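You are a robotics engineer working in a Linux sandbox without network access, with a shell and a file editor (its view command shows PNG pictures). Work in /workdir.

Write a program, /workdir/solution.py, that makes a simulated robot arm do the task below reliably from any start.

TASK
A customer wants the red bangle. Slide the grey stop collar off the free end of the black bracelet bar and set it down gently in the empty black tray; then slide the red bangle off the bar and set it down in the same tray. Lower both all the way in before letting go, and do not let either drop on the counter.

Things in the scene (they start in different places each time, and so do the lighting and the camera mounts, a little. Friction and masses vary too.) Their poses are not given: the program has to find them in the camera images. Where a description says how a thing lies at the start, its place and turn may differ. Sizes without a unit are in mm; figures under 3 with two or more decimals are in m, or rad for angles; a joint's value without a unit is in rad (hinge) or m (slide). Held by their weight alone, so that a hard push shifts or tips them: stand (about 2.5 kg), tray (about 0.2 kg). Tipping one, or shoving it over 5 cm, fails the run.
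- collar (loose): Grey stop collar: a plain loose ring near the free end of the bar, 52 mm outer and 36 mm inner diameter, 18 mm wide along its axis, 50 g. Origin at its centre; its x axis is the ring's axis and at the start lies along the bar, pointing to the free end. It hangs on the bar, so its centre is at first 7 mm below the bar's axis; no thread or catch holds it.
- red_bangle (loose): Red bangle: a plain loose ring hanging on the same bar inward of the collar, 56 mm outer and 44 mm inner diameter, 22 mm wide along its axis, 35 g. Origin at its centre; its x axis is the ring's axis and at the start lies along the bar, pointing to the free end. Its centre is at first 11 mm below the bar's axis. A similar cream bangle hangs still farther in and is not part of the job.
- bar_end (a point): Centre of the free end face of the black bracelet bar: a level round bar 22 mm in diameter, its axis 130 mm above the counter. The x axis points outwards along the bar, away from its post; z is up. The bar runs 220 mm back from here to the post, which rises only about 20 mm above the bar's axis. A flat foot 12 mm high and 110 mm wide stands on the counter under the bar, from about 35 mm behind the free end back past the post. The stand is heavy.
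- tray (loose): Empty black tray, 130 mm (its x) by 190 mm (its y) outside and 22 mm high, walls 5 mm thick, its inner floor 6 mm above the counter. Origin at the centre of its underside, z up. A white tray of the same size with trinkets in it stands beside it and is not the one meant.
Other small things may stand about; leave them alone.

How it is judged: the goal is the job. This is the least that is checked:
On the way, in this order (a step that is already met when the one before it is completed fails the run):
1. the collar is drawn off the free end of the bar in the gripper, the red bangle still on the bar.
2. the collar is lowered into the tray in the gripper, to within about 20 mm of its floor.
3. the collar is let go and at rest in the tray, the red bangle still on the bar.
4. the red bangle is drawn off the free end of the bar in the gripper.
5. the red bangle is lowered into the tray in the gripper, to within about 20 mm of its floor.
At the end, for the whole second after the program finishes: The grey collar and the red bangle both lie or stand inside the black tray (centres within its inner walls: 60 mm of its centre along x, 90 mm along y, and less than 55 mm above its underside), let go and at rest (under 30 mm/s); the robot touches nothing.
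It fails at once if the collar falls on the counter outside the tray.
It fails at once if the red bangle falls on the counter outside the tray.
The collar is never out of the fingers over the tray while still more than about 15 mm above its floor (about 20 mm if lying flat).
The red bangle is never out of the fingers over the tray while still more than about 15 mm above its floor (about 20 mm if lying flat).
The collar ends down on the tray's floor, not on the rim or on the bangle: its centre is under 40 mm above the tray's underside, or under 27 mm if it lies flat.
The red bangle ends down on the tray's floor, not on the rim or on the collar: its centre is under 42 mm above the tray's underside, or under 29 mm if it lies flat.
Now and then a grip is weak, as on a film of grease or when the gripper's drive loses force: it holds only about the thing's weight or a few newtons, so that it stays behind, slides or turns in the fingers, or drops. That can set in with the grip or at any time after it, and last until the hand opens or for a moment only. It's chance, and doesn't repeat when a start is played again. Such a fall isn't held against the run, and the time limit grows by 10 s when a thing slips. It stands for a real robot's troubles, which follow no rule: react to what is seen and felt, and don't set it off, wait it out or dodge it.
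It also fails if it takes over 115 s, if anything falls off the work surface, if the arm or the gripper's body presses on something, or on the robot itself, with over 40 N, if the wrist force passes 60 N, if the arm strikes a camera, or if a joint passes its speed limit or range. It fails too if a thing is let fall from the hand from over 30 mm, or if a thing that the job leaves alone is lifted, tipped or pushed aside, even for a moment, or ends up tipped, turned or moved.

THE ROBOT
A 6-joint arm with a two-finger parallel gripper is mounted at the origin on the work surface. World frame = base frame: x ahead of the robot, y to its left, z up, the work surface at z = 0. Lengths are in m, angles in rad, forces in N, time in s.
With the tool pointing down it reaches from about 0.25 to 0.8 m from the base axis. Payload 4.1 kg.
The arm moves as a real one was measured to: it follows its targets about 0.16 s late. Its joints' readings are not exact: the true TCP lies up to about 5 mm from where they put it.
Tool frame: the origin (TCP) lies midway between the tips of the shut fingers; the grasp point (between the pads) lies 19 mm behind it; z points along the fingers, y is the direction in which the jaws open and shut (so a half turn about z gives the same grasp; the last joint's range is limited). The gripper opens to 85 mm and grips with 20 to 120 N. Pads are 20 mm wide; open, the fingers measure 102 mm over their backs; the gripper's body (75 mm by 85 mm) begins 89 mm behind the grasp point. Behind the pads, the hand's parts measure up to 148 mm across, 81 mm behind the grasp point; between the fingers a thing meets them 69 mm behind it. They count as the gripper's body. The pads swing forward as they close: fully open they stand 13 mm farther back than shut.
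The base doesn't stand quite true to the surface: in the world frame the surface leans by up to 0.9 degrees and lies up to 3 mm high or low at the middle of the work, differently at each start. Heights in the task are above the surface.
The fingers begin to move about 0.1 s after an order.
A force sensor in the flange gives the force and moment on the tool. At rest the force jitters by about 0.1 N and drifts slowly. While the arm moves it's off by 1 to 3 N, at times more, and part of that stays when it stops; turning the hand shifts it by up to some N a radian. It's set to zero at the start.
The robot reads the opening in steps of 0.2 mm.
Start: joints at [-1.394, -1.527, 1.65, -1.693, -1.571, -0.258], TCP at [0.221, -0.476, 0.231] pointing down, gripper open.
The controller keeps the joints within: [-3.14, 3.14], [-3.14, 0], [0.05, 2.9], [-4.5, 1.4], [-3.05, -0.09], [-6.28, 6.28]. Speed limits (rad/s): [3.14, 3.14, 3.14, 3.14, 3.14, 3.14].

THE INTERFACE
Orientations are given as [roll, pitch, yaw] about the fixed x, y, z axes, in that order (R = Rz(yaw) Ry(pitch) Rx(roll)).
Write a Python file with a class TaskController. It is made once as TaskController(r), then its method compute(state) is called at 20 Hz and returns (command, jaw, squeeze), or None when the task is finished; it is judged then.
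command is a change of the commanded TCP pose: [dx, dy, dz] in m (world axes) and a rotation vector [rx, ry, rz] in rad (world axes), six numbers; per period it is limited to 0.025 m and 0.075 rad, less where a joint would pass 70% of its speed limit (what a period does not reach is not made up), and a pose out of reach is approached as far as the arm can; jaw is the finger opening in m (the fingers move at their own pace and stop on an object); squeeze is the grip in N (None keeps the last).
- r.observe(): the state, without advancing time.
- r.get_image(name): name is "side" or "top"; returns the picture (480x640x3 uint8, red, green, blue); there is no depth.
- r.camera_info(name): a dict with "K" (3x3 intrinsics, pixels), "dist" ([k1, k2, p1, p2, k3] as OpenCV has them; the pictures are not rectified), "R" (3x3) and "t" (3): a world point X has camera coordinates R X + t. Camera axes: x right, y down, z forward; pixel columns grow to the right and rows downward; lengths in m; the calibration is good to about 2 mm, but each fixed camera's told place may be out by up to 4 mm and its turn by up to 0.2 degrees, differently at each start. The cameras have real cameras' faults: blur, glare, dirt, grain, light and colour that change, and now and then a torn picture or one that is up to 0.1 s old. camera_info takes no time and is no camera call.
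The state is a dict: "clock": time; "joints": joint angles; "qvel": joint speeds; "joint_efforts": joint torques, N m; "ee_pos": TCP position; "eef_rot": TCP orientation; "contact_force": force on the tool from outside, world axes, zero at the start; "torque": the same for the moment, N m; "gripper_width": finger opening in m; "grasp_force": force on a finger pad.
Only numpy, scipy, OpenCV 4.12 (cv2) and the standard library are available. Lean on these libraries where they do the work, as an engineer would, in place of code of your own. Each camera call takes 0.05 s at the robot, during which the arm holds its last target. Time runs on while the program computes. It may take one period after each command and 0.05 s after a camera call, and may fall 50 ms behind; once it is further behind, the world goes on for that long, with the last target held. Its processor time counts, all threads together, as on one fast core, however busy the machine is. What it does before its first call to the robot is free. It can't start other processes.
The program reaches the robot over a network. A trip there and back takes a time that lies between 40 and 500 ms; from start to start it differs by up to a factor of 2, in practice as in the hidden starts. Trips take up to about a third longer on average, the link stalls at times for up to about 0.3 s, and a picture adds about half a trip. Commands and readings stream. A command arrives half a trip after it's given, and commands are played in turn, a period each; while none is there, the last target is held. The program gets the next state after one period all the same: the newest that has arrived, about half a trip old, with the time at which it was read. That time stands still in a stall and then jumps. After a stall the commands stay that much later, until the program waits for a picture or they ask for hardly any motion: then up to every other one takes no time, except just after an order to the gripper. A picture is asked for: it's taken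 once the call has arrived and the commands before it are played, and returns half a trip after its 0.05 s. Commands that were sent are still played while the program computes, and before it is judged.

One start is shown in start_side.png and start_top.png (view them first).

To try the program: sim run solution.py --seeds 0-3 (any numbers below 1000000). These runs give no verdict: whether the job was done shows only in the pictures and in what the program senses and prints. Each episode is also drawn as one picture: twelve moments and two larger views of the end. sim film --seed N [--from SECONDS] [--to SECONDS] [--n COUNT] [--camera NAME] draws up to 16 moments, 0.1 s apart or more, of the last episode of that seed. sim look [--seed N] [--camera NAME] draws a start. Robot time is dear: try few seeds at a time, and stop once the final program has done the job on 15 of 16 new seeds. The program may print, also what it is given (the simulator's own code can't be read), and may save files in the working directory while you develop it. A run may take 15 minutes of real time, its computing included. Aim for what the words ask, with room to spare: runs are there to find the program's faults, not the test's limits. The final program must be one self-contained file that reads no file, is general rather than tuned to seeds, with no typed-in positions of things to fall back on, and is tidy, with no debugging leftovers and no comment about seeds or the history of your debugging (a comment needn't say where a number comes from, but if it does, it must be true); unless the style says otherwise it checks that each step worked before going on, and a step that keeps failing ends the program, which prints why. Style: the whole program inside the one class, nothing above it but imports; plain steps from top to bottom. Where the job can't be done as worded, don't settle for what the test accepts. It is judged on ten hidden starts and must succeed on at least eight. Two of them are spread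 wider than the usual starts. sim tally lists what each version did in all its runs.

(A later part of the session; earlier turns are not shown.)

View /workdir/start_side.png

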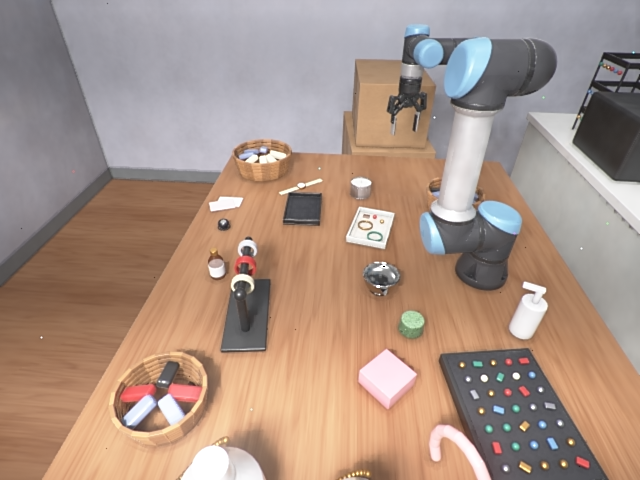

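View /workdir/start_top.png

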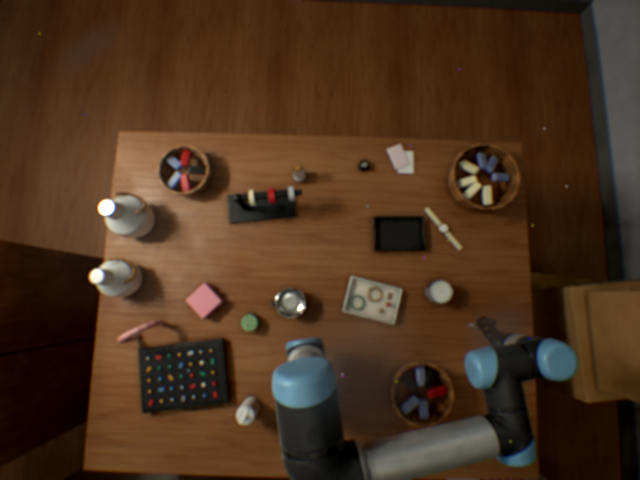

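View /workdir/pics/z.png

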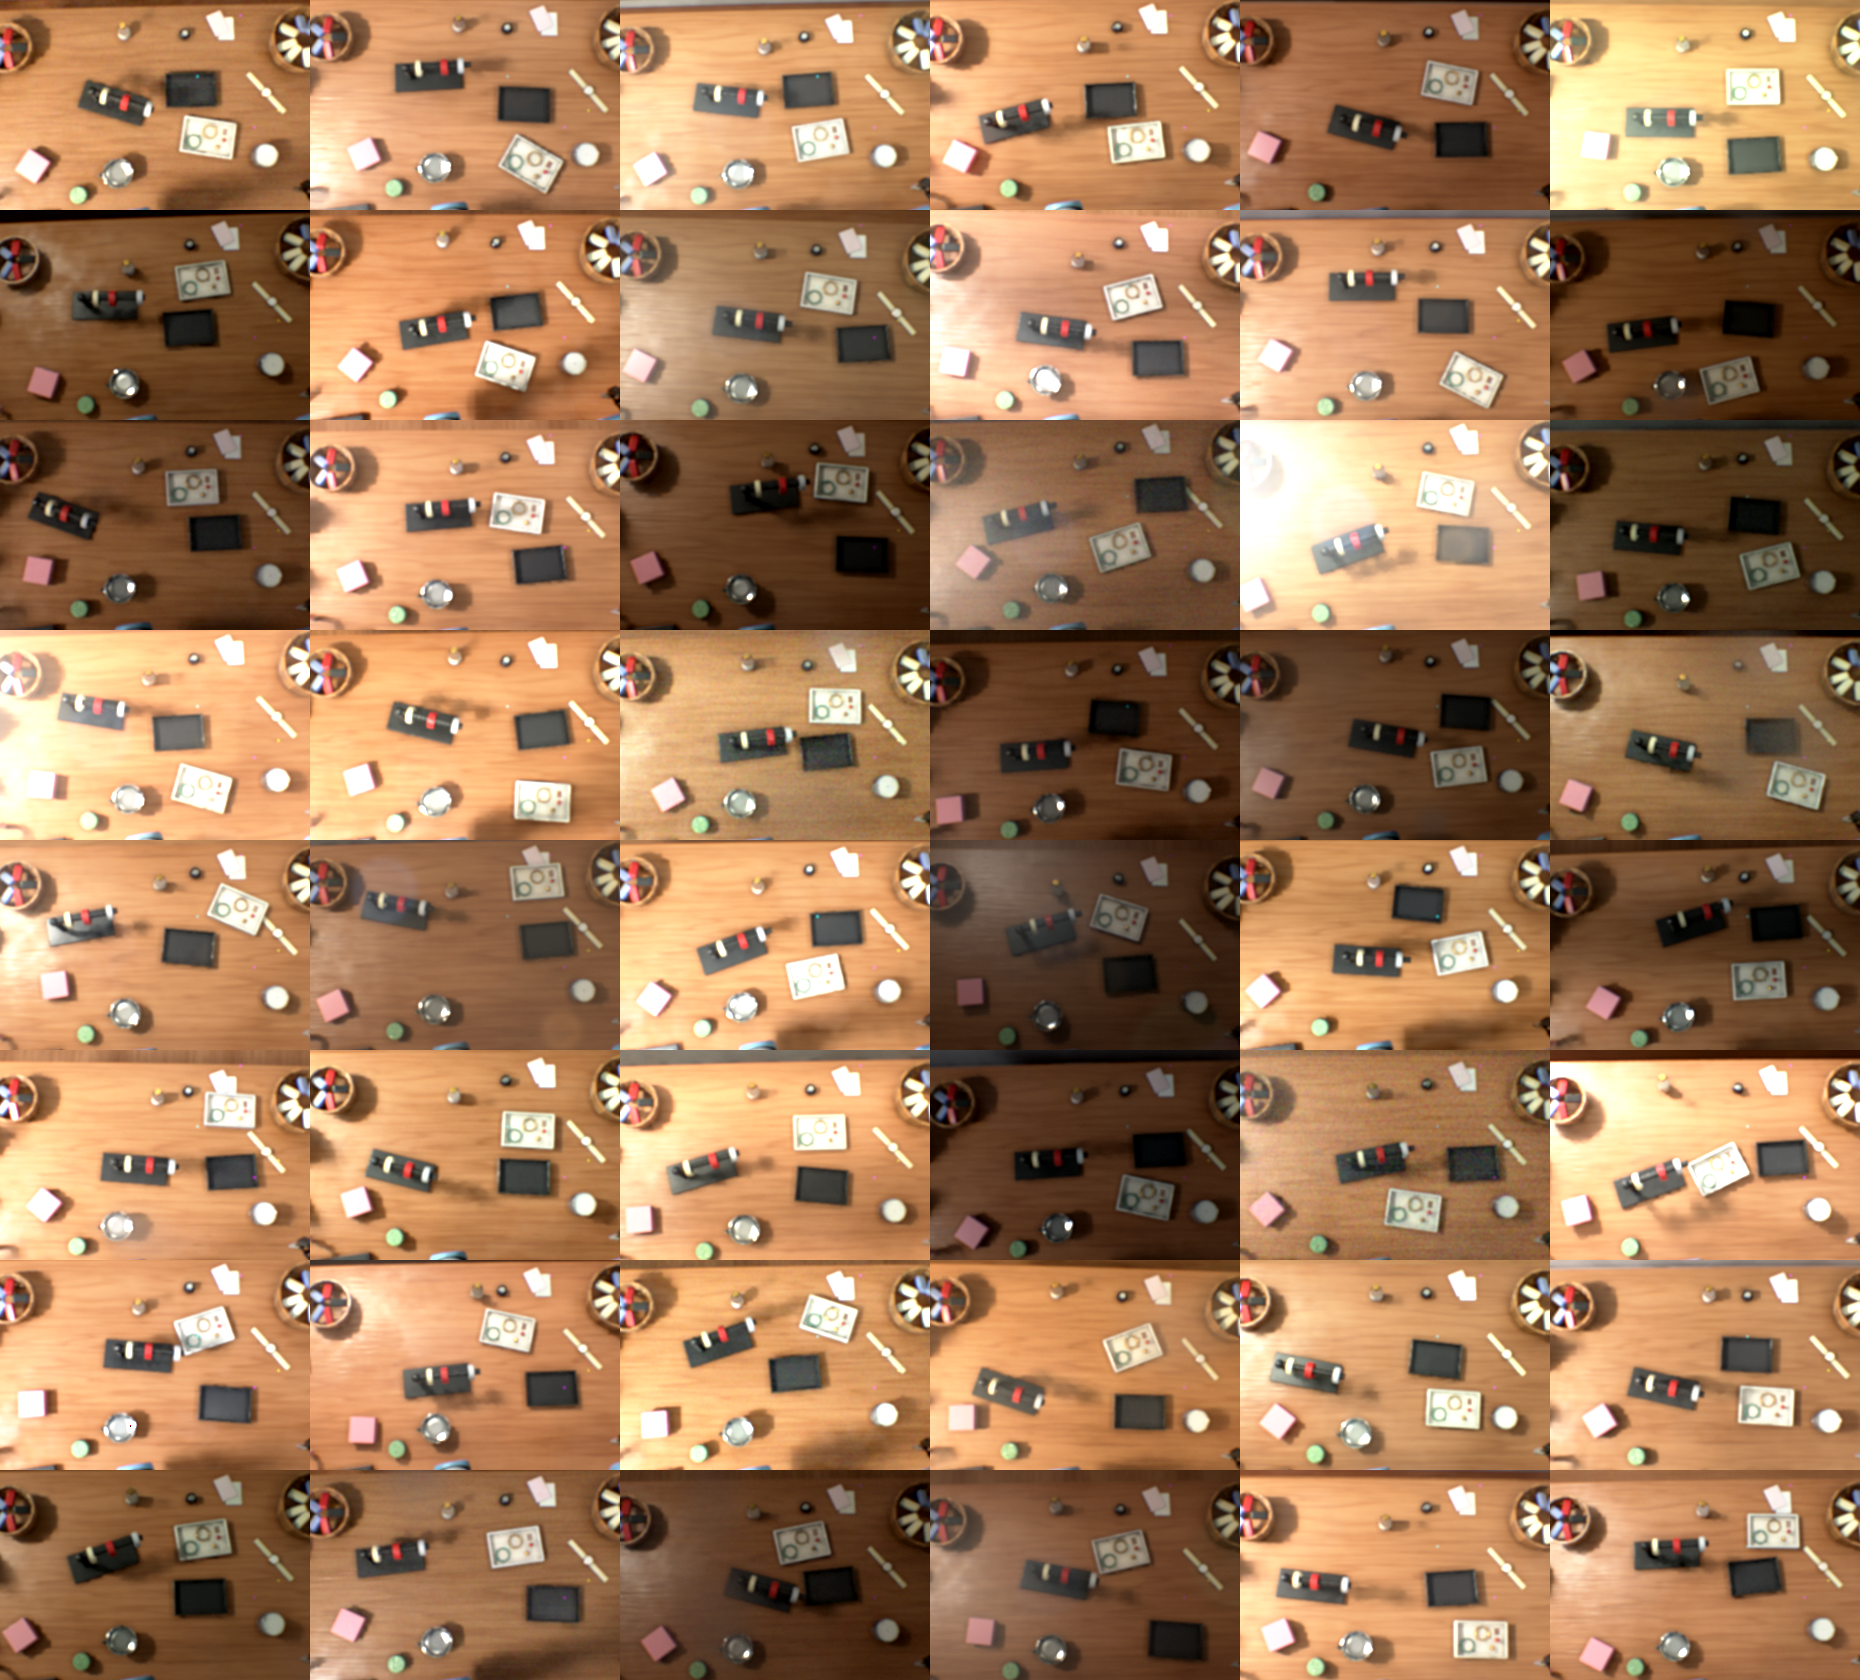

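```bash
cd /workdir; cat > solution.py <<'E'
import itertools

import cv2
import numpy as np
from scipy import ndimage
from scipy.optimize import least_squares
from scipy.spatial.transform import Rotation


class TaskController:
    """Slides the collar, then the red bangle, off the bar and sets each down in the black tray.

    job() lists the steps. A step that moves is a generator yielding one command per period.
    A hand pose is [x, y, z, yaw, tilt]: the grasp point, the heading of the tool's x axis,
    and the lean about the direction in which the jaws move. Units are m, rad, N and s.
    """

    # The things
    RINGS = {"collar": (0.026, 0.018, 0.009),  # outer radius, inner radius, half width
             "bangle": (0.028, 0.022, 0.011),
             "cream": (0.028, 0.022, 0.009)}
    BAR_HEIGHT, BAR_RADIUS, BAR_LENGTH = 0.130, 0.011, 0.220
    POST_HEIGHT, POST_RADIUS = 0.148, 0.012
    FOOT_SIZE, FOOT_HEIGHT, FOOT_SETBACK = np.array([0.245, 0.110]), 0.012, 0.035
    TRAY_SIZE, TRAY_FLOOR, TRAY_WALL = np.array([0.190, 0.130]), 0.006, 0.005

    # The robot
    PERIOD = 0.05
    GRASP_DEPTH = 0.019
    JAW_OPEN = 0.085
    SQUEEZE = 30.0
    TRAVEL_HEIGHT = 0.21
    TOUCH_FORCE = 3.5
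    ATTEMPTS = 4

    # The cameras, and the plan view of the arm's workspace into which pictures are warped
    CAMERAS = ("top", "side")
    BLUR = {"top": 1.5, "side": 1.1}
    PLAN_CORNER, PLAN_CELL, PLAN_SHAPE = np.array([0.1, -0.65]), 0.0025, (320, 520)

    UP = np.array([0.0, 0.0, 1.0])

    class Retry(Exception):
        """This attempt went wrong: look again and try again."""

    class Stop(Exception):
        """The job cannot go on."""

    def __init__(self, r):
        self.robot = r
        self.cameras = {cam: r.camera_info(cam) for cam in self.CAMERAS}
        self.projection = {cam: info["K"] @ np.column_stack([info["R"], info["t"]])
                           for cam, info in self.cameras.items()}
        cells = np.meshgrid(*map(np.arange, self.PLAN_SHAPE))
        self.plan_xy = self.PLAN_CORNER + self.PLAN_CELL * np.dstack(cells)
        self.hanging = {}  # ring on the bar -> its distance from the free end
        self.lying = {}  # ring off the bar -> (centre, axis)
        self.forces = []
        self.jaw = self.JAW_OPEN
        self.holding = False
        self.steps = self.job()

    def compute(self, state):
        self.state = state
        self.forces.append(state["contact_force"])
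        try:
            return next(self.steps, None)
        except self.Stop as why:
            print(f"Stopped: {why}")
            return None

    # ------------------------------------------------------------------ the job

    def job(self):
        self.pose = self.measured_pose()
        self.lookout = self.pose.copy()
        self.survey()
        for ring in ("collar", "bangle"):
            for _ in range(self.ATTEMPTS):
                try:
                    if ring in self.hanging:
                        yield from self.grip_on_bar(ring)
                        yield from self.draw_off(ring)
                    else:
                        yield from self.pick_up(ring)
                    yield from self.set_down(ring)
                    placed = True
                except self.Retry as why:
                    print(f"{ring}: {why}")
                    placed = False
                yield from self.withdraw()
                self.look_for(ring, placed)
                if placed and self.in_tray(ring):
                    print(f"{ring}: in the tray")
                    break
            else:
                raise self.Stop(f"the {ring} is not set down after {self.ATTEMPTS} attempts")
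        self.look_for("collar", True)
        if not self.in_tray("collar"):
            raise self.Stop("the collar is no longer in the tray")
        print("Done")

    def survey(self):
        """Find the stand, its rings and the tray; keep the pictures to compare later ones with."""
        for _ in range(self.ATTEMPTS):
            self.reference = self.take_pictures(3)
            if self.find_stand_and_tray(self.reference) and self.refine_stand(self.reference):
                self.ring_level = {(ring, cam): self.sample_ring(ring, cam)
                                   for ring in ("collar", "bangle") for cam in self.CAMERAS}
                self.clutter = self.find_clutter(self.reference)
                return
        raise self.Stop("cannot make out the stand and the black tray")

    def grip_on_bar(self, ring):
        """Grip the ring across its diameter from above, and lift it until it clears the bar."""
        outer, inner, _ = self.RINGS[ring]
        centre = self.hanging_centre(ring, self.stand, self.hanging[ring])
        grasp = np.r_[centre, self.nearest_half_turn(self.stand[2]), 0]
        self.jaw = self.JAW_OPEN
        yield from self.move(self.raised(grasp, 0.075), 0.45)
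        yield from self.settle(0.004)
        yield from self.move(grasp, 0.15)
        yield from self.settle()
        self.rest_force = self.force(4)
        yield from self.close_on(2 * outer)
        self.height_over_ring = outer
        sideways = self.heading(self.stand[2] + np.pi / 2)
        push = (self.force(4) - self.rest_force) @ sideways
        centring = np.clip(0.0007 * push, -0.004, 0.004) * sideways
        self.lift = inner - self.BAR_RADIUS - 0.001
        yield from self.move(self.shifted(grasp, centring + self.lift * self.UP), 0.03)

    def draw_off(self, ring):
        """Slide the ring past the free end, giving way wherever it presses on the bar."""
        outwards = self.heading(self.stand[2])
        depth = start = self.hanging[ring]
        speed = 0.0
        for _ in range(round(12 / self.PERIOD)):
            if depth < -0.035:
                return
            if self.state["grasp_force"] < self.SQUEEZE / 2 and depth >= min(start, 0.025):
                yield from self.move(self.raised(self.pose, -self.lift), 0.03)
                yield from self.let_go(self.JAW_OPEN)
                raise self.Retry("the grip is weak, so it was left on the bar")
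            force = self.force(3) - self.rest_force
            across = force - outwards * (force @ outwards)
            pressure = np.linalg.norm(across)
            give = 0.004 * across / pressure if pressure > self.TOUCH_FORCE else 0
            wanted = 0.0 if np.linalg.norm(force) > 9 else 0.06
            speed += np.clip(wanted - speed, -0.02, 0.006)
            depth -= speed * self.PERIOD
            yield from self.send(self.shifted(self.pose, (speed * outwards + give) * self.PERIOD))
        yield from self.let_go(self.JAW_OPEN) if depth > 0.01 else self.wait(0)
        raise self.Stop(f"the {ring} jams on the bar")

    def pick_up(self, ring):
        """Pick up a ring that has slipped and lies, leans or stands somewhere."""
        centre, axis = self.lying[ring]
        grasp, width = self.plan_grasp(ring)
        ground = self.ground_height(centre)
        self.jaw = width + 0.022
        yield from self.travel(self.backed_off(grasp, 0.09))
        yield from self.move(self.backed_off(grasp, 0.03), 0.1)
        tips_down = ground + self.tip_drop(self.jaw, grasp[4])
        lowest = tips_down - 0.012 if abs(axis[2]) > 0.8 else grasp[2]
        if (yield from self.feel_down(tips_down, lowest, towards=grasp)):
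            if self.pose[2] > tips_down + 0.011:
                raise self.Retry("the fingers met something on the way down")
            error = self.pose[2] - tips_down
            grasp, ground = self.raised(grasp, error), ground + error
        yield from self.move(grasp, 0.03)
        yield from self.close_on(width)
        self.height_over_ring = grasp[2] - ground
        yield from self.move(self.raised(grasp, 0.004), 0.03)
        yield from self.move(self.backed_off(self.pose, 0.11), 0.15)

    def set_down(self, ring):
        """Carry the ring to a free place in the tray, feel for the floor, then let go."""
        opening = self.state["gripper_width"] + 0.018
        place = self.plan_place(ring, opening)
        yield from self.travel(self.backed_off(place, 0.09))
        yield from self.move(self.backed_off(place, 0.018), 0.12)
        if not (yield from self.feel_down(place[2], place[2] - 0.03, towards=place)):
            raise self.Stop(f"found no tray floor under the {ring}")
        yield from self.let_go(opening)

    def withdraw(self):
        """Take the empty hand out of the cameras' way."""
        self.holding = False
        yield from self.move(self.backed_off(self.pose, 0.09), 0.2)
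        yield from self.move(self.raised(self.pose, max(self.TRAVEL_HEIGHT - self.pose[2], 0)), 0.4)
        yield from self.move(self.lookout, 0.45)
        yield from self.settle(0.01)

    def look_for(self, ring, placed):
        """Find out where the ring is now: on the bar, in the tray or elsewhere."""
        for count in (1, 3):
            pictures = self.take_pictures(count)
            score, lying = self.find_lying(ring, pictures, only_tray=placed and count == 1)
            bar_score, depth = (0, None) if placed else self.find_hanging(ring, pictures)
            if max(score, bar_score) > (0.45 if count == 1 else 0.25):
                break
        else:
            raise self.Stop(f"cannot see the {ring} anywhere")
        if bar_score > score:
            self.hanging[ring] = depth
        else:
            self.hanging.pop(ring, None)
            self.lying[ring] = lying
        if "bangle" in self.hanging:
            self.refine_stand(pictures)

    def in_tray(self, ring):
        inside = self.TRAY_SIZE - 2 * (self.TRAY_WALL + 0.005)
        return ring in self.lying and self.outside(self.lying[ring][0], self.tray, inside) < 0

    # ------------------------------------------------------------------ moving and feeling

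    def send(self, pose):
        """Command one period's motion, and notice if the fingers have closed on nothing."""
        if self.holding and self.state["gripper_width"] < self.jaw + 0.002:
            raise self.Retry("it is not between the fingers")
        turn = self.rotation(pose) * self.rotation(self.pose).inv()
        command = np.r_[self.tcp(pose) - self.tcp(self.pose), turn.as_rotvec()]
        self.pose = pose
        yield command, self.jaw, self.SQUEEZE

    def wait(self, seconds):
        for _ in range(round(seconds / self.PERIOD)):
            yield from self.send(self.pose)

    def move(self, goal, top_speed):
        start, change = self.pose, goal - self.pose
        seconds = 1.5 * max(np.linalg.norm(change[:3]) / top_speed, np.linalg.norm(change[3:]))
        count = max(int(np.ceil(seconds / self.PERIOD)), 4)
        for share in np.arange(1, count + 1) / count:
            yield from self.send(start + change * share ** 2 * (3 - 2 * share))

    def settle(self, tolerance=0.0005):
        """Wait until the arm has arrived; make up for motion that the controller cut short."""
        goal = self.pose
        for _ in range(2):
            for _ in range(round(2.5 / self.PERIOD)):
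                if np.linalg.norm(self.measured_pose()[:3] - goal[:3]) < tolerance:
                    return
                yield from self.send(goal)
            if np.linalg.norm(self.force(4)) > 15:
                raise self.Retry("the hand is pressing on something")
            self.pose = self.measured_pose()
            yield from self.move(goal, 0.1)
        raise self.Stop("the arm cannot reach its target")

    def travel(self, goal):
        """Go straight to the goal if the stand is out of the way, and over the top otherwise."""
        path = np.linspace(self.pose, goal, 40)
        room = self.clearance(path, self.jaw + 0.02, self.stand_obstacles(), loaded=True)
        if room.min() < min(0.01, room[0] - 0.001):
            for waypoint in (self.pose, goal):
                rise = max(self.TRAVEL_HEIGHT - waypoint[2], 0)
                yield from self.move(self.raised(waypoint, rise), 0.3)
        yield from self.move(goal, 0.3 if self.holding else 0.45)
        yield from self.settle(0.004)

    def feel_down(self, expected, lowest, towards):
        """Sink to a pose and on down until something is touched; return whether it was.

        The command is kept only a little ahead of the measured height, so the force
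        stays small however late the readings are.
        """
        yield from self.settle()
        yield from self.wait(0.2)
        free = self.force(4)[2]
        start = self.pose
        for _ in range(round(20 / self.PERIOD)):
            height = self.measured_pose()[2]
            if self.force(2)[2] - free > self.TOUCH_FORCE:
                yield from self.wait(0.3)
                if self.force(3)[2] - free > self.TOUCH_FORCE:
                    ease = self.measured_pose()[2] - self.pose[2] - 0.0002
                    yield from self.move(self.raised(self.pose, ease), 0.02)
                    return True
            if height < lowest + 0.0005:
                break
            lead = np.clip(0.0012 + 0.12 * (height - expected), 0.0012, 0.003)
            z = np.clip(max(height - lead, lowest), self.pose[2] - 0.0004, self.pose[2])
            share = min((start[2] - z) / (start[2] - towards[2]), 1)
            pose = start + share * (towards - start)
            yield from self.send(self.raised(pose, z - pose[2]))
        return False

    def close_on(self, width):
        """Close the fingers gently on something of the given width."""
        for self.jaw in np.linspace(self.jaw, width - 0.004, 12):
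            yield from self.send(self.pose)
        self.jaw = max(width - 0.018, 0)
        yield from self.await_fingers(lambda: self.state["grasp_force"] > self.SQUEEZE / 2)
        self.holding = True
        yield from self.wait(0.3)

    def let_go(self, opening):
        self.holding = False
        self.jaw = min(opening, self.JAW_OPEN)
        if not (yield from self.await_fingers(
                lambda: self.state["gripper_width"] > self.jaw - 0.003)):
            raise self.Stop("the fingers do not open")

    def await_fingers(self, done):
        for _ in range(round(2.5 / self.PERIOD)):
            if done():
                return True
            yield from self.send(self.pose)
        return False

    def force(self, samples):
        return np.mean(self.forces[-samples:], axis=0)

    def measured_pose(self):
        tool = Rotation.from_euler("xyz", self.state["eef_rot"]).as_matrix()
        _, tilt, yaw = self.state["eef_rot"]
        if hasattr(self, "pose"):
            yaw += 2 * np.pi * np.round((self.pose[3] - yaw) / (2 * np.pi))
        return np.r_[self.state["ee_pos"] - self.GRASP_DEPTH * tool[:, 2], yaw, tilt]

    # ------------------------------------------------------------------ geometry

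    @staticmethod
    def heading(yaw):
        return np.array([np.cos(yaw), np.sin(yaw), 0.0])

    @staticmethod
    def rotation(pose):
        yaw, tilt = pose[..., 3], pose[..., 4]
        return Rotation.from_euler("xyz", np.stack([np.full_like(yaw, np.pi), tilt, yaw], -1))

    @staticmethod
    def shifted(pose, offset):
        return pose + np.r_[offset, 0, 0]

    def raised(self, pose, height):
        return self.shifted(pose, height * self.UP)

    def backed_off(self, pose, distance):
        return self.shifted(pose, self.rotation(pose).apply([0, 0, -distance]))

    def tcp(self, pose):
        return self.backed_off(pose, -self.GRASP_DEPTH)[:3]

    def nearest_half_turn(self, yaw):
        return yaw + np.pi * np.round((self.lookout[3] - yaw) / np.pi)

    def tip_drop(self, opening, tilt):
        """How far the lowest corner of the fingertips is below the grasp point."""
        swing = 0.013 * (opening / self.JAW_OPEN) ** 2.6
        return (self.GRASP_DEPTH - swing) * np.cos(tilt) + 0.011 * abs(np.sin(tilt))

    def outside(self, points, rectangle, size):
        """How far points lie outside a rectangle [x, y, yaw]; negative inside."""
        axes = np.array([self.heading(rectangle[2]), self.heading(rectangle[2] + np.pi / 2)])
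        local = (points[..., :2] - rectangle[:2]) @ axes[:, :2].T
        return (np.abs(local) - size / 2).max(axis=-1)

    def foot(self, stand):
        """The foot's rectangle, for a stand given as [x, y, yaw] of the bar's free end."""
        back = self.FOOT_SETBACK + self.FOOT_SIZE[0] / 2
        return stand - back * self.heading(stand[2])

    def on_bar_line(self, stand, depth, height):
        """The point(s) at a distance from the bar's free end and at a height."""
        return np.r_[stand[:2], height] - np.multiply.outer(depth, self.heading(stand[2]))

    def hanging_centre(self, ring, stand, depth):
        sag = self.RINGS[ring][1] - self.BAR_RADIUS
        return self.on_bar_line(stand, depth, self.BAR_HEIGHT - sag)

    def ground_height(self, point):
        if self.outside(point, self.tray, self.TRAY_SIZE) < 0:
            return self.TRAY_FLOOR
        on_foot = self.outside(point, self.foot(self.stand), self.FOOT_SIZE) < 0
        return self.FOOT_HEIGHT if on_foot else 0.0

    @staticmethod
    def frame_along(axis):
        """Three orthonormal rows, the first along the axis."""
        return np.vstack([axis, np.linalg.svd(axis[None])[2][1:]])

    # ------------------------------------------------------------------ planning

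    def plan_grasp(self, ring):
        """The most upright grasp of a fallen ring that has room, and the width it closes on."""
        outer, _, half = self.RINGS[ring]
        centre, axis = self.lying[ring]
        azimuth = np.arctan2(axis[1], axis[0])
        if axis[2] > 0.99:
            ways = [(yaw, 2 * outer, 0, 0) for yaw in np.radians(np.arange(0, 180, 10))]
        else:
            ways = [(azimuth, 2 * outer, 0, 0)]  # yaw, width, extra height, penalty
            if axis[2] < 0.1:
                ways.append((azimuth + np.pi / 2, 2 * half, 0.012, 0.006))
        tall, low = self.stand_obstacles(), self.low_obstacles(ring, centre)
        options = []
        for (yaw, width, extra, penalty), tilt in itertools.product(
                ways, np.radians(np.arange(-45, 46, 7.5))):
            pose = np.r_[centre + extra * self.UP, self.nearest_half_turn(yaw), tilt]
            lowest = self.ground_height(centre) + self.tip_drop(width, tilt) + 0.002
            pose = self.backed_off(pose, max(lowest - pose[2], 0) / np.cos(tilt))
            room = self.clearance(pose[None], width + 0.022, tall)[0]
            if room > 0.002 and self.reachable(pose):
                finger_room = self.clearance(pose[None], width + 0.022, low)[0]
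                merit = min(room, 0.012) + min(finger_room, 0.008) - 0.008 * abs(tilt) - penalty
                options.append((merit, pose, width))
        if not options:
            raise self.Stop(f"the hand cannot get at the fallen {ring}")
        return max(options, key=lambda option: option[0])[1:]

    def plan_place(self, ring, opening):
        """A pose over the tray's floor with room for ring and hand; the collar goes at the far end."""
        along, across = self.heading(self.tray[2]), self.heading(self.tray[2] + np.pi / 2)
        middle = np.r_[self.tray[:2], self.TRAY_FLOOR + self.height_over_ring]
        far = np.sign(along[:2] @ (self.tray[:2] - self.stand[:2]))
        liked = middle + along * far * (0.045 if ring == "collar" else -0.025)
        yaws = self.nearest_half_turn(self.tray[2]) + np.radians([-180, -90, 0, 90, 180])
        poses = np.array([np.r_[middle + a * along + b * across, yaw, self.pose[4]]
                          for a in np.linspace(-0.055, 0.055, 12)
                          for b in (-0.02, -0.01, 0, 0.01, 0.02) for yaw in yaws])
        poses = poses[self.reachable(poses)]
        obstacles = np.vstack([self.stand_obstacles(ring), self.low_obstacles(ring)])
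        room = self.clearance(poses, opening, obstacles, loaded=True)
        merit = (np.minimum(room, 0.012) - 0.05 * np.linalg.norm(poses[:, :3] - liked, axis=1)
                 - 0.001 * np.abs(poses[:, 3] - self.pose[3]))
        if room.max(initial=-1) < 0:
            raise self.Stop(f"there is no room for the {ring} in the tray")
        return poses[np.argmax(merit)]

    def reachable(self, poses):
        wrist = poses[..., :3] + self.rotation(poses).apply([0, 0, -0.25])
        radius = np.linalg.norm(wrist[..., :2], axis=-1)
        return (radius > 0.27) & (radius < 0.81)

    def clearance(self, poses, opening, obstacles, loaded=False):
        """For each pose, the least gap between the hand and obstacle spheres [x, y, z, radius]."""
        jaw = opening / 2
        boxes = [(0.011, jaw, jaw + 0.009, -0.017, 0.03),  # half x, |y| from, to, behind from, to
                 (0.014, jaw, jaw + 0.018, 0.025, 0.06),
                 (0.020, 0.0, jaw + 0.032, 0.055, 0.3),
                 (0.040, 0.0, 0.045, 0.089, 0.3)]
        if loaded:
            boxes.append((0.028, 0.0, 0.028, -0.028, 0.03))
        local = (obstacles[:, :3] - poses[:, None, :3]) @ self.rotation(poses).as_matrix()
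        x, y, behind = np.abs(local[..., 0]), np.abs(local[..., 1]), -local[..., 2]
        gaps = [np.sqrt(np.maximum(x - x1, 0) ** 2 + (y - y.clip(y0, y1)) ** 2
                        + (behind - behind.clip(b0, b1)) ** 2) for x1, y0, y1, b0, b1 in boxes]
        return (np.min(gaps, axis=0) - obstacles[:, 3]).min(axis=1)

    def stand_obstacles(self, ignore=None):
        """Spheres around the bar, the post and the hanging rings, with a margin."""
        bar = self.on_bar_line(self.stand, np.linspace(0, self.BAR_LENGTH, 30), self.BAR_HEIGHT)
        post = np.linspace(bar[-1] * (1, 1, 0), bar[-1] + 0.01 * self.UP, 12)
        spheres = [np.r_[point, self.BAR_RADIUS + 0.005] for point in np.vstack([bar, post])]
        spheres += [np.r_[self.hanging_centre(ring, self.stand, depth), 0.033]
                    for ring, depth in self.hanging.items() if ring != ignore]
        return np.array(spheres)

    def low_obstacles(self, ignore, near=None):
        """Spheres along the tray's walls, the other ring and, near a point, any other thing."""
        points = self.plan_xy[::2, ::2].reshape(-1, 2)
        wall = self.outside(points, self.tray, self.TRAY_SIZE - self.TRAY_WALL)
        points = points[np.abs(wall) < self.PLAN_CELL]
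        if near is not None:
            close = np.linalg.norm(self.clutter - near[:2], axis=1) < 0.1
            points = np.vstack([points, self.clutter[close]])
        spheres = [np.r_[point, 0.019, 0.002] for point in points]
        for ring, (centre, axis) in self.lying.items():
            if ring != ignore:
                frame = self.frame_along(axis)
                spheres += [np.r_[centre + 0.021 * self.heading(angle)[[2, 0, 1]] @ frame, 0.011]
                            for angle in np.radians(np.arange(0, 360, 20))]
        return np.array(spheres)

    # ------------------------------------------------------------------ pictures

    def take_pictures(self, count):
        """Undistorted pictures; the median of several drops grain and torn ones."""
        pictures = {}
        for cam, info in self.cameras.items():
            shots = [self.robot.get_image(cam) for _ in range(count)]
            median = np.median(shots, axis=0).astype(np.float32)
            pictures[cam] = cv2.undistort(median, info["K"], info["dist"])
        return pictures

    def project(self, cam, points):
        pixels = points @ self.projection[cam][:, :3].T + self.projection[cam][:, 3]
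        return pixels[..., :2] / pixels[..., 2:]

    def sample(self, cam, image, points):
        return ndimage.map_coordinates(image, self.project(cam, points).T[::-1], order=1)

    def plane_to_pixels(self, cam, height):
        return self.projection[cam] @ np.array([[1, 0, 0], [0, 1, 0], [0, 0, height], [0, 0, 1]])

    def plan_view(self, cam, image, height):
        """The picture as a map of the level plane at a height."""
        cells = np.vstack([np.c_[np.eye(2) * self.PLAN_CELL, self.PLAN_CORNER], [0, 0, 1]])
        return cv2.warpPerspective(image, self.plane_to_pixels(cam, height) @ cells,
                                   self.PLAN_SHAPE, flags=cv2.INTER_LINEAR | cv2.WARP_INVERSE_MAP,
                                   borderMode=cv2.BORDER_REPLICATE)

    def seen_by_both(self, evidence, height, blur):
        """A plan view that is high where the cameras' evidence meets at a height."""
        views = [cv2.GaussianBlur(self.plan_view(cam, evidence[cam], height), (0, 0), blur)
                 for cam in self.CAMERAS]
        return np.sqrt((views[0] + 0.02) * (views[1] + 0.02))

    @staticmethod
    def ring_colour(ring, picture):
        """A measure that is high on the ring and low on wood and on black things."""
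        red, green, blue = cv2.split(cv2.GaussianBlur(picture, (0, 0), 0.7))
        if ring == "bangle":
            return np.clip((red - green - 2 * np.abs(green - blue)) / (red + 20), 0, 1)
        return blue

    @staticmethod
    def counter_colour(view):
        return cv2.medianBlur(view.astype(np.uint8), 151).astype(np.float32) + 1

    def sample_ring(self, ring, cam):
        """The ring's colour measure on top of the ring in the first pictures."""
        depths = self.hanging[ring] + np.linspace(-0.012, 0.012, 13)
        top = self.on_bar_line(self.stand, depths, self.BAR_HEIGHT + 0.015)
        return self.sample(cam, self.ring_colour(ring, self.reference[cam]), top).max()

    # ------------------------------------------------------------------ finding things

    def find_stand_and_tray(self, pictures):
        """Find the foot and the tray as dark rectangles, then the rings along the bar."""
        views = [self.plan_view(cam, pictures[cam][..., 0], 0.012) for cam in self.CAMERAS]
        dark = np.mean([np.clip((0.85 - view / self.counter_colour(view)) / 0.3, 0, 1)
                        for view in views], axis=0)
        radius = np.linalg.norm(self.plan_xy, axis=2)
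        in_reach = (radius > 0.25) & (radius < 0.85) & (self.plan_xy[..., 0] > 0.2)
        reds = {cam: self.ring_colour("bangle", pictures[cam]) for cam in self.CAMERAS}
        red = self.seen_by_both(reds, 0.135, 3) * in_reach
        near_red = ndimage.maximum_filter(red > 0.5 * red.max(), 81)
        foot_score, foot = self.best_rectangle(dark, self.FOOT_SIZE, in_reach & near_red)
        off_foot = self.outside(self.plan_xy, foot, self.FOOT_SIZE) > 0.005
        tray_score, self.tray = self.best_rectangle(dark * off_foot, self.TRAY_SIZE, in_reach)

        # A pale ring hangs on either side of the red one; the collar is farther from the middle.
        end = self.FOOT_SETBACK + self.FOOT_SIZE[0] / 2
        offsets = np.arange(-0.2, 0.2, 0.001)
        line = self.on_bar_line(foot, -offsets, self.BAR_HEIGHT + 0.013)
        pale, red = 1.0, 0.0
        for cam in self.CAMERAS:
            peaks = ndimage.white_tophat(self.sample(cam, pictures[cam][..., 2], line), 55)
            pale = pale * (peaks / (peaks.max() + 1) + 0.1)
            red = red + self.sample(cam, reds[cam], line)
        pale = ndimage.gaussian_filter1d(pale, 4) * (np.abs(offsets) < end + 0.01)
        middle = offsets[np.argmax(ndimage.gaussian_filter1d(red, 5))]
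        ahead = offsets[np.argmax(pale * (offsets > middle + 0.018))]
        behind = offsets[np.argmax(pale * (offsets < middle - 0.018))]
        if ahead < -behind:
            foot[2] += np.pi
            ahead, middle, behind = -behind, -middle, -ahead
        self.stand = foot + end * self.heading(foot[2])
        self.hanging = {"collar": end - ahead, "bangle": end - middle, "cream": end - behind}
        return min(foot_score, tray_score) > 0.25

    def best_rectangle(self, dark, size, allowed):
        """Score and [x, y, yaw] of the rectangle that is darkest against its surroundings."""
        window = np.dstack(np.meshgrid(*[np.arange(-62, 63) * self.PLAN_CELL] * 2))
        found = []
        for yaw in np.radians(np.arange(0, 180, 3)):
            distance = self.outside(window, np.array([0, 0, yaw]), size)
            inside, around = distance < 0, (distance > 0) & (distance < 0.015)
            kernel = (inside / inside.sum() - around / around.sum()).astype(np.float32)
            _, score, _, (col, row) = cv2.minMaxLoc(cv2.filter2D(dark, -1, kernel) * allowed)
            found.append((score, np.r_[self.plan_xy[row, col], yaw]))
        return max(found, key=lambda candidate: candidate[0])

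    def refine_stand(self, pictures):
        """Fit the stand to each picture and, if the two fits agree, adopt their mean."""
        guess = np.r_[self.stand, list(self.hanging.values())]
        top, side = (self.fit_stand(cam, pictures[cam], guess) for cam in self.CAMERAS)
        rings = [self.on_bar_line(fit, fit[3:], 0)[:, :2] for fit in (top, side)]
        stand = (top[:3] + side[:3]) / 2
        outwards = self.heading(stand[2])[:2]
        gap = rings[0][0] - rings[1][0]
        gap_along = gap @ outwards
        if (abs(gap_along) > 0.025 or np.linalg.norm(gap - gap_along * outwards) > 0.015
                or abs(top[2] - side[2]) > 0.08):
            return False
        # Of the two ends, take the outer. Along the bar, the top camera is the better judge.
        stand[:2] += outwards * abs((top[:2] - side[:2]) @ outwards) / 2
        self.stand = stand
        depths = (stand[:2] - (0.7 * rings[0] + 0.3 * rings[1])) @ outwards
        self.hanging = dict(zip(self.hanging, depths))
        return True

    def fit_stand(self, cam, picture, guess):
        """Adjust [x, y, yaw, ring depths...] until a drawing of the stand matches the picture."""
        picture = cv2.GaussianBlur(picture, (0, 0), 0.8)
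        steps = np.r_[0.001, 0.001, 0.01, np.full(len(guess) - 3, 0.001)]
        for _ in range(3):
            tubes, foot = self.stand_model(guess)
            box = self.box_around(cam, np.vstack([foot, foot + 0.15 * self.UP]), 20)
            seen = picture[box]
            labels = self.draw(cam, box, tubes, foot)
            cover = np.dstack([self.soften(cam, labels == part) for part in range(len(tubes) + 2)])
            near = ndimage.maximum_filter(cover[..., 0] < 0.9, 5)
            behind = cv2.inpaint(seen.astype(np.uint8), near.astype(np.uint8), 2, cv2.INPAINT_TELEA)
            palette = np.zeros((cover.shape[2], 4), np.float32)  # colour, share of background
            palette[0, 3] = 1
            palette[1:, :3] = np.linalg.lstsq(cover[near][:, 1:],
                                              (seen - behind * cover[..., :1])[near])[0]

            def mismatch(values):
                labels = self.draw(cam, box, *self.stand_model(values))
                drawn = self.soften(cam, np.take(palette, labels, axis=0))
                return (drawn[..., :3] + drawn[..., 3:] * behind - seen)[near].ravel()

            def slopes(values):
                return np.column_stack([(mismatch(values + step) - mismatch(values - step))
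                                        / (2 * step.sum()) for step in np.diag(steps)])

            guess = least_squares(mismatch, guess, slopes, x_scale=steps, loss="soft_l1",
                                  f_scale=0.3 * seen[near].std() + 1, max_nfev=4).x
        return guess

    def find_clutter(self, pictures):
        """Outline points of the foot and of whatever else stands on the counter."""
        foreign = True
        for cam in self.CAMERAS:
            view = cv2.GaussianBlur(self.plan_view(cam, pictures[cam], 0.012), (0, 0), 1)
            ratio = (view + 1) / self.counter_colour(view)
            foreign = foreign & (np.ptp(np.log(ratio), axis=2) > 0.2)
        foreign &= self.outside(self.plan_xy, self.tray, self.TRAY_SIZE) > 0.01
        foreign = ndimage.binary_opening(foreign, iterations=2)
        foreign |= self.outside(self.plan_xy, self.foot(self.stand), self.FOOT_SIZE) < 0
        return self.plan_xy[foreign & ~ndimage.binary_erosion(foreign)][::2]

    def find_hanging(self, ring, pictures):
        """How clearly (0 to 1) the ring is seen on the bar, and its distance from the free end."""
        inner = self.hanging["bangle" if ring == "collar" else "cream"]
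        depths = np.arange(0.004, max(inner - 0.018, 0.02), 0.001)
        line = self.on_bar_line(self.stand, depths, self.BAR_HEIGHT + 0.013)
        shares = []
        for cam in self.CAMERAS:
            profile = self.sample(cam, self.ring_colour(ring, pictures[cam]), line)
            share = (profile - profile.min()) / max(self.ring_level[ring, cam] - profile.min(), 0.01)
            shares.append(ndimage.gaussian_filter1d(share.clip(0, 1), 3, mode="constant"))
        both = np.sqrt(shares[0] * shares[1])
        return both.max(), depths[np.argmax(both)]

    def find_lying(self, ring, pictures, only_tray):
        """How clearly (0 to 1) the ring is seen off the bar, and its (centre, axis)."""
        outer, inner, half = self.RINGS[ring]
        evidence = {cam: self.new_ring_pixels(ring, cam, pictures[cam]) for cam in self.CAMERAS}
        likely = self.seen_by_both(evidence, 0.022, 6)
        if only_tray:
            likely *= self.outside(self.plan_xy, self.tray, self.TRAY_SIZE) < 0
        spot = self.plan_xy[np.unravel_index(np.argmax(likely), likely.shape)]
        attitudes = [(0, 90, 0)] + [(azimuth, 0, 0) for azimuth in range(0, 180, 10)]
        attitudes += itertools.product(range(0, 360, 20), (25, 60), [0.04])  # leaning is rarer
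        in_front = self.stand_model(self.stand)[0]
        found = []
        for azimuth, elevation, penalty in attitudes:
            cos, sin = np.cos(np.radians(elevation)), np.sin(np.radians(elevation))
            axis = cos * self.heading(np.radians(azimuth)) + sin * self.UP
            centre = np.r_[spot, self.ground_height(spot) + outer * cos + half * sin]
            tubes = [(centre, axis, outer, inner, half)] + in_front
            scores, places = zip(*[self.match_ring(cam, evidence[cam], tubes)
                                   for cam in self.CAMERAS])
            centre[:2] = np.average(places, axis=0, weights=np.square(scores) * (2, 1) + 1e-6)
            found.append((np.mean(scores) - penalty, (centre, axis)))
        return max(found, key=lambda candidate: candidate[0])

    def new_ring_pixels(self, ring, cam, picture):
        """How far (0 to 1) each pixel has changed towards the ring's colour since the start."""
        gain = np.clip(100 * (picture + 10) / (self.reference[cam] + 10), 20, 255)
        gain = cv2.medianBlur(gain.round().astype(np.uint8), 61).astype(np.float32) / 100
        now = self.ring_colour(ring, (picture + 10) / gain - 10)
        before, level = self.ring_colour(ring, self.reference[cam]), self.ring_level[ring, cam]
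        share = (now - before) / np.maximum(0.85 * level - before, 0.25 * level + 0.01)
        return np.clip(1.15 * share - 0.15, 0, 1).astype(np.float32)

    def match_ring(self, cam, evidence, tubes):
        """Slide a drawing of the first tube over the evidence; return its overlap and place."""
        centre, slack = tubes[0][0], 7
        box = self.box_around(cam, centre[None], 22)
        drawn = self.soften(cam, self.draw(cam, box, tubes) == 2)
        seen = np.pad(evidence, slack)[tuple(slice(s.start, s.stop + 2 * slack) for s in box)]
        overlap = cv2.matchTemplate(seen, drawn, cv2.TM_CCORR)
        _, best, _, shift = cv2.minMaxLoc(overlap)
        pixel = self.project(cam, centre) + shift - slack
        place = np.linalg.solve(self.plane_to_pixels(cam, centre[2]), np.r_[pixel, 1])
        return 2 * best / (np.sum(drawn ** 2) + np.sum(seen ** 2) + 1), place[:2] / place[2]

    # ------------------------------------------------------------------ drawing the model

    def stand_model(self, values):
        """Tubes (centre, axis, outer radius, inner radius, half length) and the foot's corners."""
        stand, outwards = values[:3], self.heading(values[2])
        tubes = [(self.on_bar_line(stand, self.BAR_LENGTH / 2, self.BAR_HEIGHT), outwards,
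                  self.BAR_RADIUS, 0, self.BAR_LENGTH / 2),
                 (self.on_bar_line(stand, self.BAR_LENGTH, (self.POST_HEIGHT + self.FOOT_HEIGHT) / 2),
                  self.UP, self.POST_RADIUS, 0, (self.POST_HEIGHT - self.FOOT_HEIGHT) / 2)]
        tubes += [(self.hanging_centre(ring, stand, depth), outwards, *self.RINGS[ring])
                  for ring, depth in zip(self.hanging, values[3:])]
        edge = self.heading(stand[2] + np.pi / 2) * self.FOOT_SIZE[1] / 2
        foot = [self.on_bar_line(stand, self.FOOT_SETBACK + back, height) + side * edge
                for back in (0, self.FOOT_SIZE[0]) for side in (-1, 1)
                for height in (0, self.FOOT_HEIGHT)]
        return tubes, np.array(foot)

    def box_around(self, cam, points, margin):
        """Row and column slices of the part of the picture that holds the points."""
        pixels = self.project(cam, points)[:, ::-1]
        low = np.clip(pixels.min(axis=0) - margin, 0, (470, 630)).astype(int)
        high = np.clip(pixels.max(axis=0) + margin, 10, (480, 640)).astype(int)
        return tuple(map(slice, low, high))

    def draw(self, cam, box, tubes, foot=None):
        """Ray-cast labels at three rays a pixel each way: 0 nothing, 1 foot, 2... the tubes."""
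        rows, cols = ((np.arange(3 * s.start, 3 * s.stop, dtype=np.float32) - 1) / 3 for s in box)
        labels = np.zeros((len(rows), len(cols)), np.uint8)
        nearest = np.full(labels.shape, np.inf, np.float32)
        if foot is not None:
            corners = 3 * (self.project(cam, foot) - (cols[0], rows[0]))
            cv2.fillConvexPoly(labels, cv2.convexHull(np.int32(16 * corners)), 1, shift=4)
        eye = -self.cameras[cam]["R"].T @ self.cameras[cam]["t"]
        pixel_to_ray = np.linalg.inv(self.projection[cam][:, :3])
        cube = np.array(list(itertools.product((-1, 1), repeat=3)))
        for label, (centre, axis, outer, inner, half) in enumerate(tubes, 2):
            frame = self.frame_along(axis)
            u, v = self.project(cam, centre + cube * (half, outer, outer) @ frame).T
            part = (slice(*np.searchsorted(rows, [v.min(), v.max()])),
                    slice(*np.searchsorted(cols, [u.min(), u.max()])))
            dx, dy, dz = (a * cols[part[1]] + (b * rows[part[0], None] + c)
                          for a, b, c in np.float32(frame @ pixel_to_ray))
            ox, oy, oz = np.float32(frame @ (eye - centre))
            with np.errstate(invalid="ignore", divide="ignore"):
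                slope = dy * dy + dz * dz
                closest, miss = -(oy * dy + oz * dz) / slope, (oy * dz - oz * dy) ** 2 / slope
                skin, bore = (np.sqrt((radius ** 2 - miss) / slope) for radius in (outer, inner))
                faces = (-half - ox) / dx, (half - ox) / dx
                enter = np.maximum(np.minimum(*faces), closest - skin)
                leave = np.minimum(np.maximum(*faces), closest + skin)
                enter = np.where(np.abs(enter - closest) < bore, closest + bore, enter)
            hit = (enter < leave) & (enter < nearest[part])
            nearest[part][hit], labels[part][hit] = enter[hit], label
        return labels

    def soften(self, cam, drawing):
        """Shrink a drawing to the picture's scale and blur it like the picture."""
        small = cv2.resize(np.float32(drawing), None, fx=1 / 3, fy=1 / 3,
                           interpolation=cv2.INTER_AREA)
        return cv2.GaussianBlur(small, (0, 0), self.BLUR[cam])
E
cat > t5.py <<'E'
import pickle,time,sys,cv2,numpy as np,glob
from solution import TaskController as T
cv2.setNumThreads(1)
np.set_printoptions(precision=1,suppress=True,linewidth=200)
class R:
    def __init__(s,info,img): s.i=info;s.img=img;s.k=0
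    def camera_info(s,n): return s.i[n]
    def get_image(s,n): s.k+=1; return s.img[n][s.k%len(s.img[n])]
if __name__=='__main__':
  for i in range(12):
    d=pickle.load(open(f'data/s{i}.pkl','rb')); c=T(R(d['info'],d['img'])); t=time.time(); c.survey()
    print(i,c.stand*(1e3,1e3,57.3),np.array(list(c.hanging.values()))*1e3,c.tray*(1e3,1e3,57.3),len(c.clutter),np.array(list(c.ring_level.values())),round(time.time()-t,2),[np.round(c.find_hanging(r,c.reference),2).tolist() for r in('collar','bangle')])
  log,pics,info=pickle.load(open('data/x2.pkl','rb'))
  r=R(info,{n:[pics[0][1][n]] for n in info}); c=T(r); c.survey(); r.img={n:[pics[-1][1][n]] for n in info}
  p=c.take_pictures(1)
  for ring in('collar','bangle'):
    t=time.time();s,(ce,ax)=c.find_lying(ring,p,False);print(ring,s,ce*1e3,ax*10,c.find_hanging(ring,p),time.time()-t)
E
OMP_NUM_THREADS=1 python3 t5.py
```

```text
0 [594.9 -40.9 288.7] [ 29.2 101.3 174.8] [ 667.5 -197.5    0. ] 1191 [232.8 188.7   0.5   0.5] 1.2 [[0.85, 0.03], [0.99, 0.1]]
1 [589.7 -35.2 250.3] [ 21.  105.9 171.9] [ 422.5 -195.    90. ] 1059 [254.7 247.3   0.2   0.5] 1.31 [[0.97, 0.02], [0.97, 0.11]]
2 [543.1 -16.3 253.9] [ 26.5 114.8 177.7] [ 672.5 -137.5   84. ] 1507 [186.  244.    0.6   0.5] 1.31 [[0.97, 0.03], [0.98, 0.12]]
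3 [434.8  64.6 273.7] [ 36.2  95.7 174.8] [ 492.5 -155.    90. ] 1111 [254.9 239.7   0.6   0.5] 1.27 [[0.99, 0.03], [0.96, 0.09]]
4 [461.9  61.1 253.4] [ 29.6  97.2 180.9] [ 572.5 -200.    90. ] 1187 [220.6 204.6   0.6   0.5] 1.26 [[0.97, 0.03], [0.99, 0.09]]
5 [462.1  81.1 262.7] [ 41.5 125.7 180.4] [ 525.  -277.5   84. ] 971 [255.  255.    0.4   0.4] 1.23 [[0.99, 0.04], [0.98, 0.13]]
6 [492.5 -52.6 264.7] [ 15.5  99.7 183.9] [ 512.5 -270.    90. ] 1428 [228.2 241.4   0.6   0.6] 1.18 [[0.95, 0.02], [0.98, 0.1]]
7 [430.3 -10.5 258.9] [ 31.7  94.6 178.6] [ 527.5 -295.    96. ] 1085 [254.6 254.9   0.6   0.4] 1.19 [[0.98, 0.03], [0.98, 0.09]]
8 [456.9 159.4 281.7] [ 23.5 124.7 185.8] [ 650.  -167.5   90. ] 1261 [135.6 255.    0.6   0.4] 1.26 [[0.97, 0.02], [0.98, 0.12]]
9 [544.9 -78.  281.9] [ 31.4 132.5 192.2] [ 565. -175.   93.] 1008 [255.  156.4   0.4   0.5] 1.25 [[0.96, 0.04], [0.91, 0.14]]
10 [577.5  65.5 255.8] [ 31.8 112.9 178.8] [ 407.5 -285.    96. ] 1110 [254.9 238.    0.5   0.5] 1.32 [[0.99, 0.03], [0.94, 0.11]]
11 [518.1 -59.1 251.7] [ 47.  100.6 184.2] [ 387.5 -260.    90. ] 631 [254.9 244.7   0.4   0.5] 1.3 [[0.99, 0.05], [0.97, 0.1]]
collar 0.9151025 [ 676.2 -181.8   32. ] [1.7 9.8 0. ] (np.float32(0.052556198), np.float64(0.031)) 0.1355597972869873
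bangle 0.9270961 [ 683.1 -116.2   34. ] [ 0. 10.  0.] (np.float32(0.027149985), np.float64(0.032)) 0.13067221641540527
```

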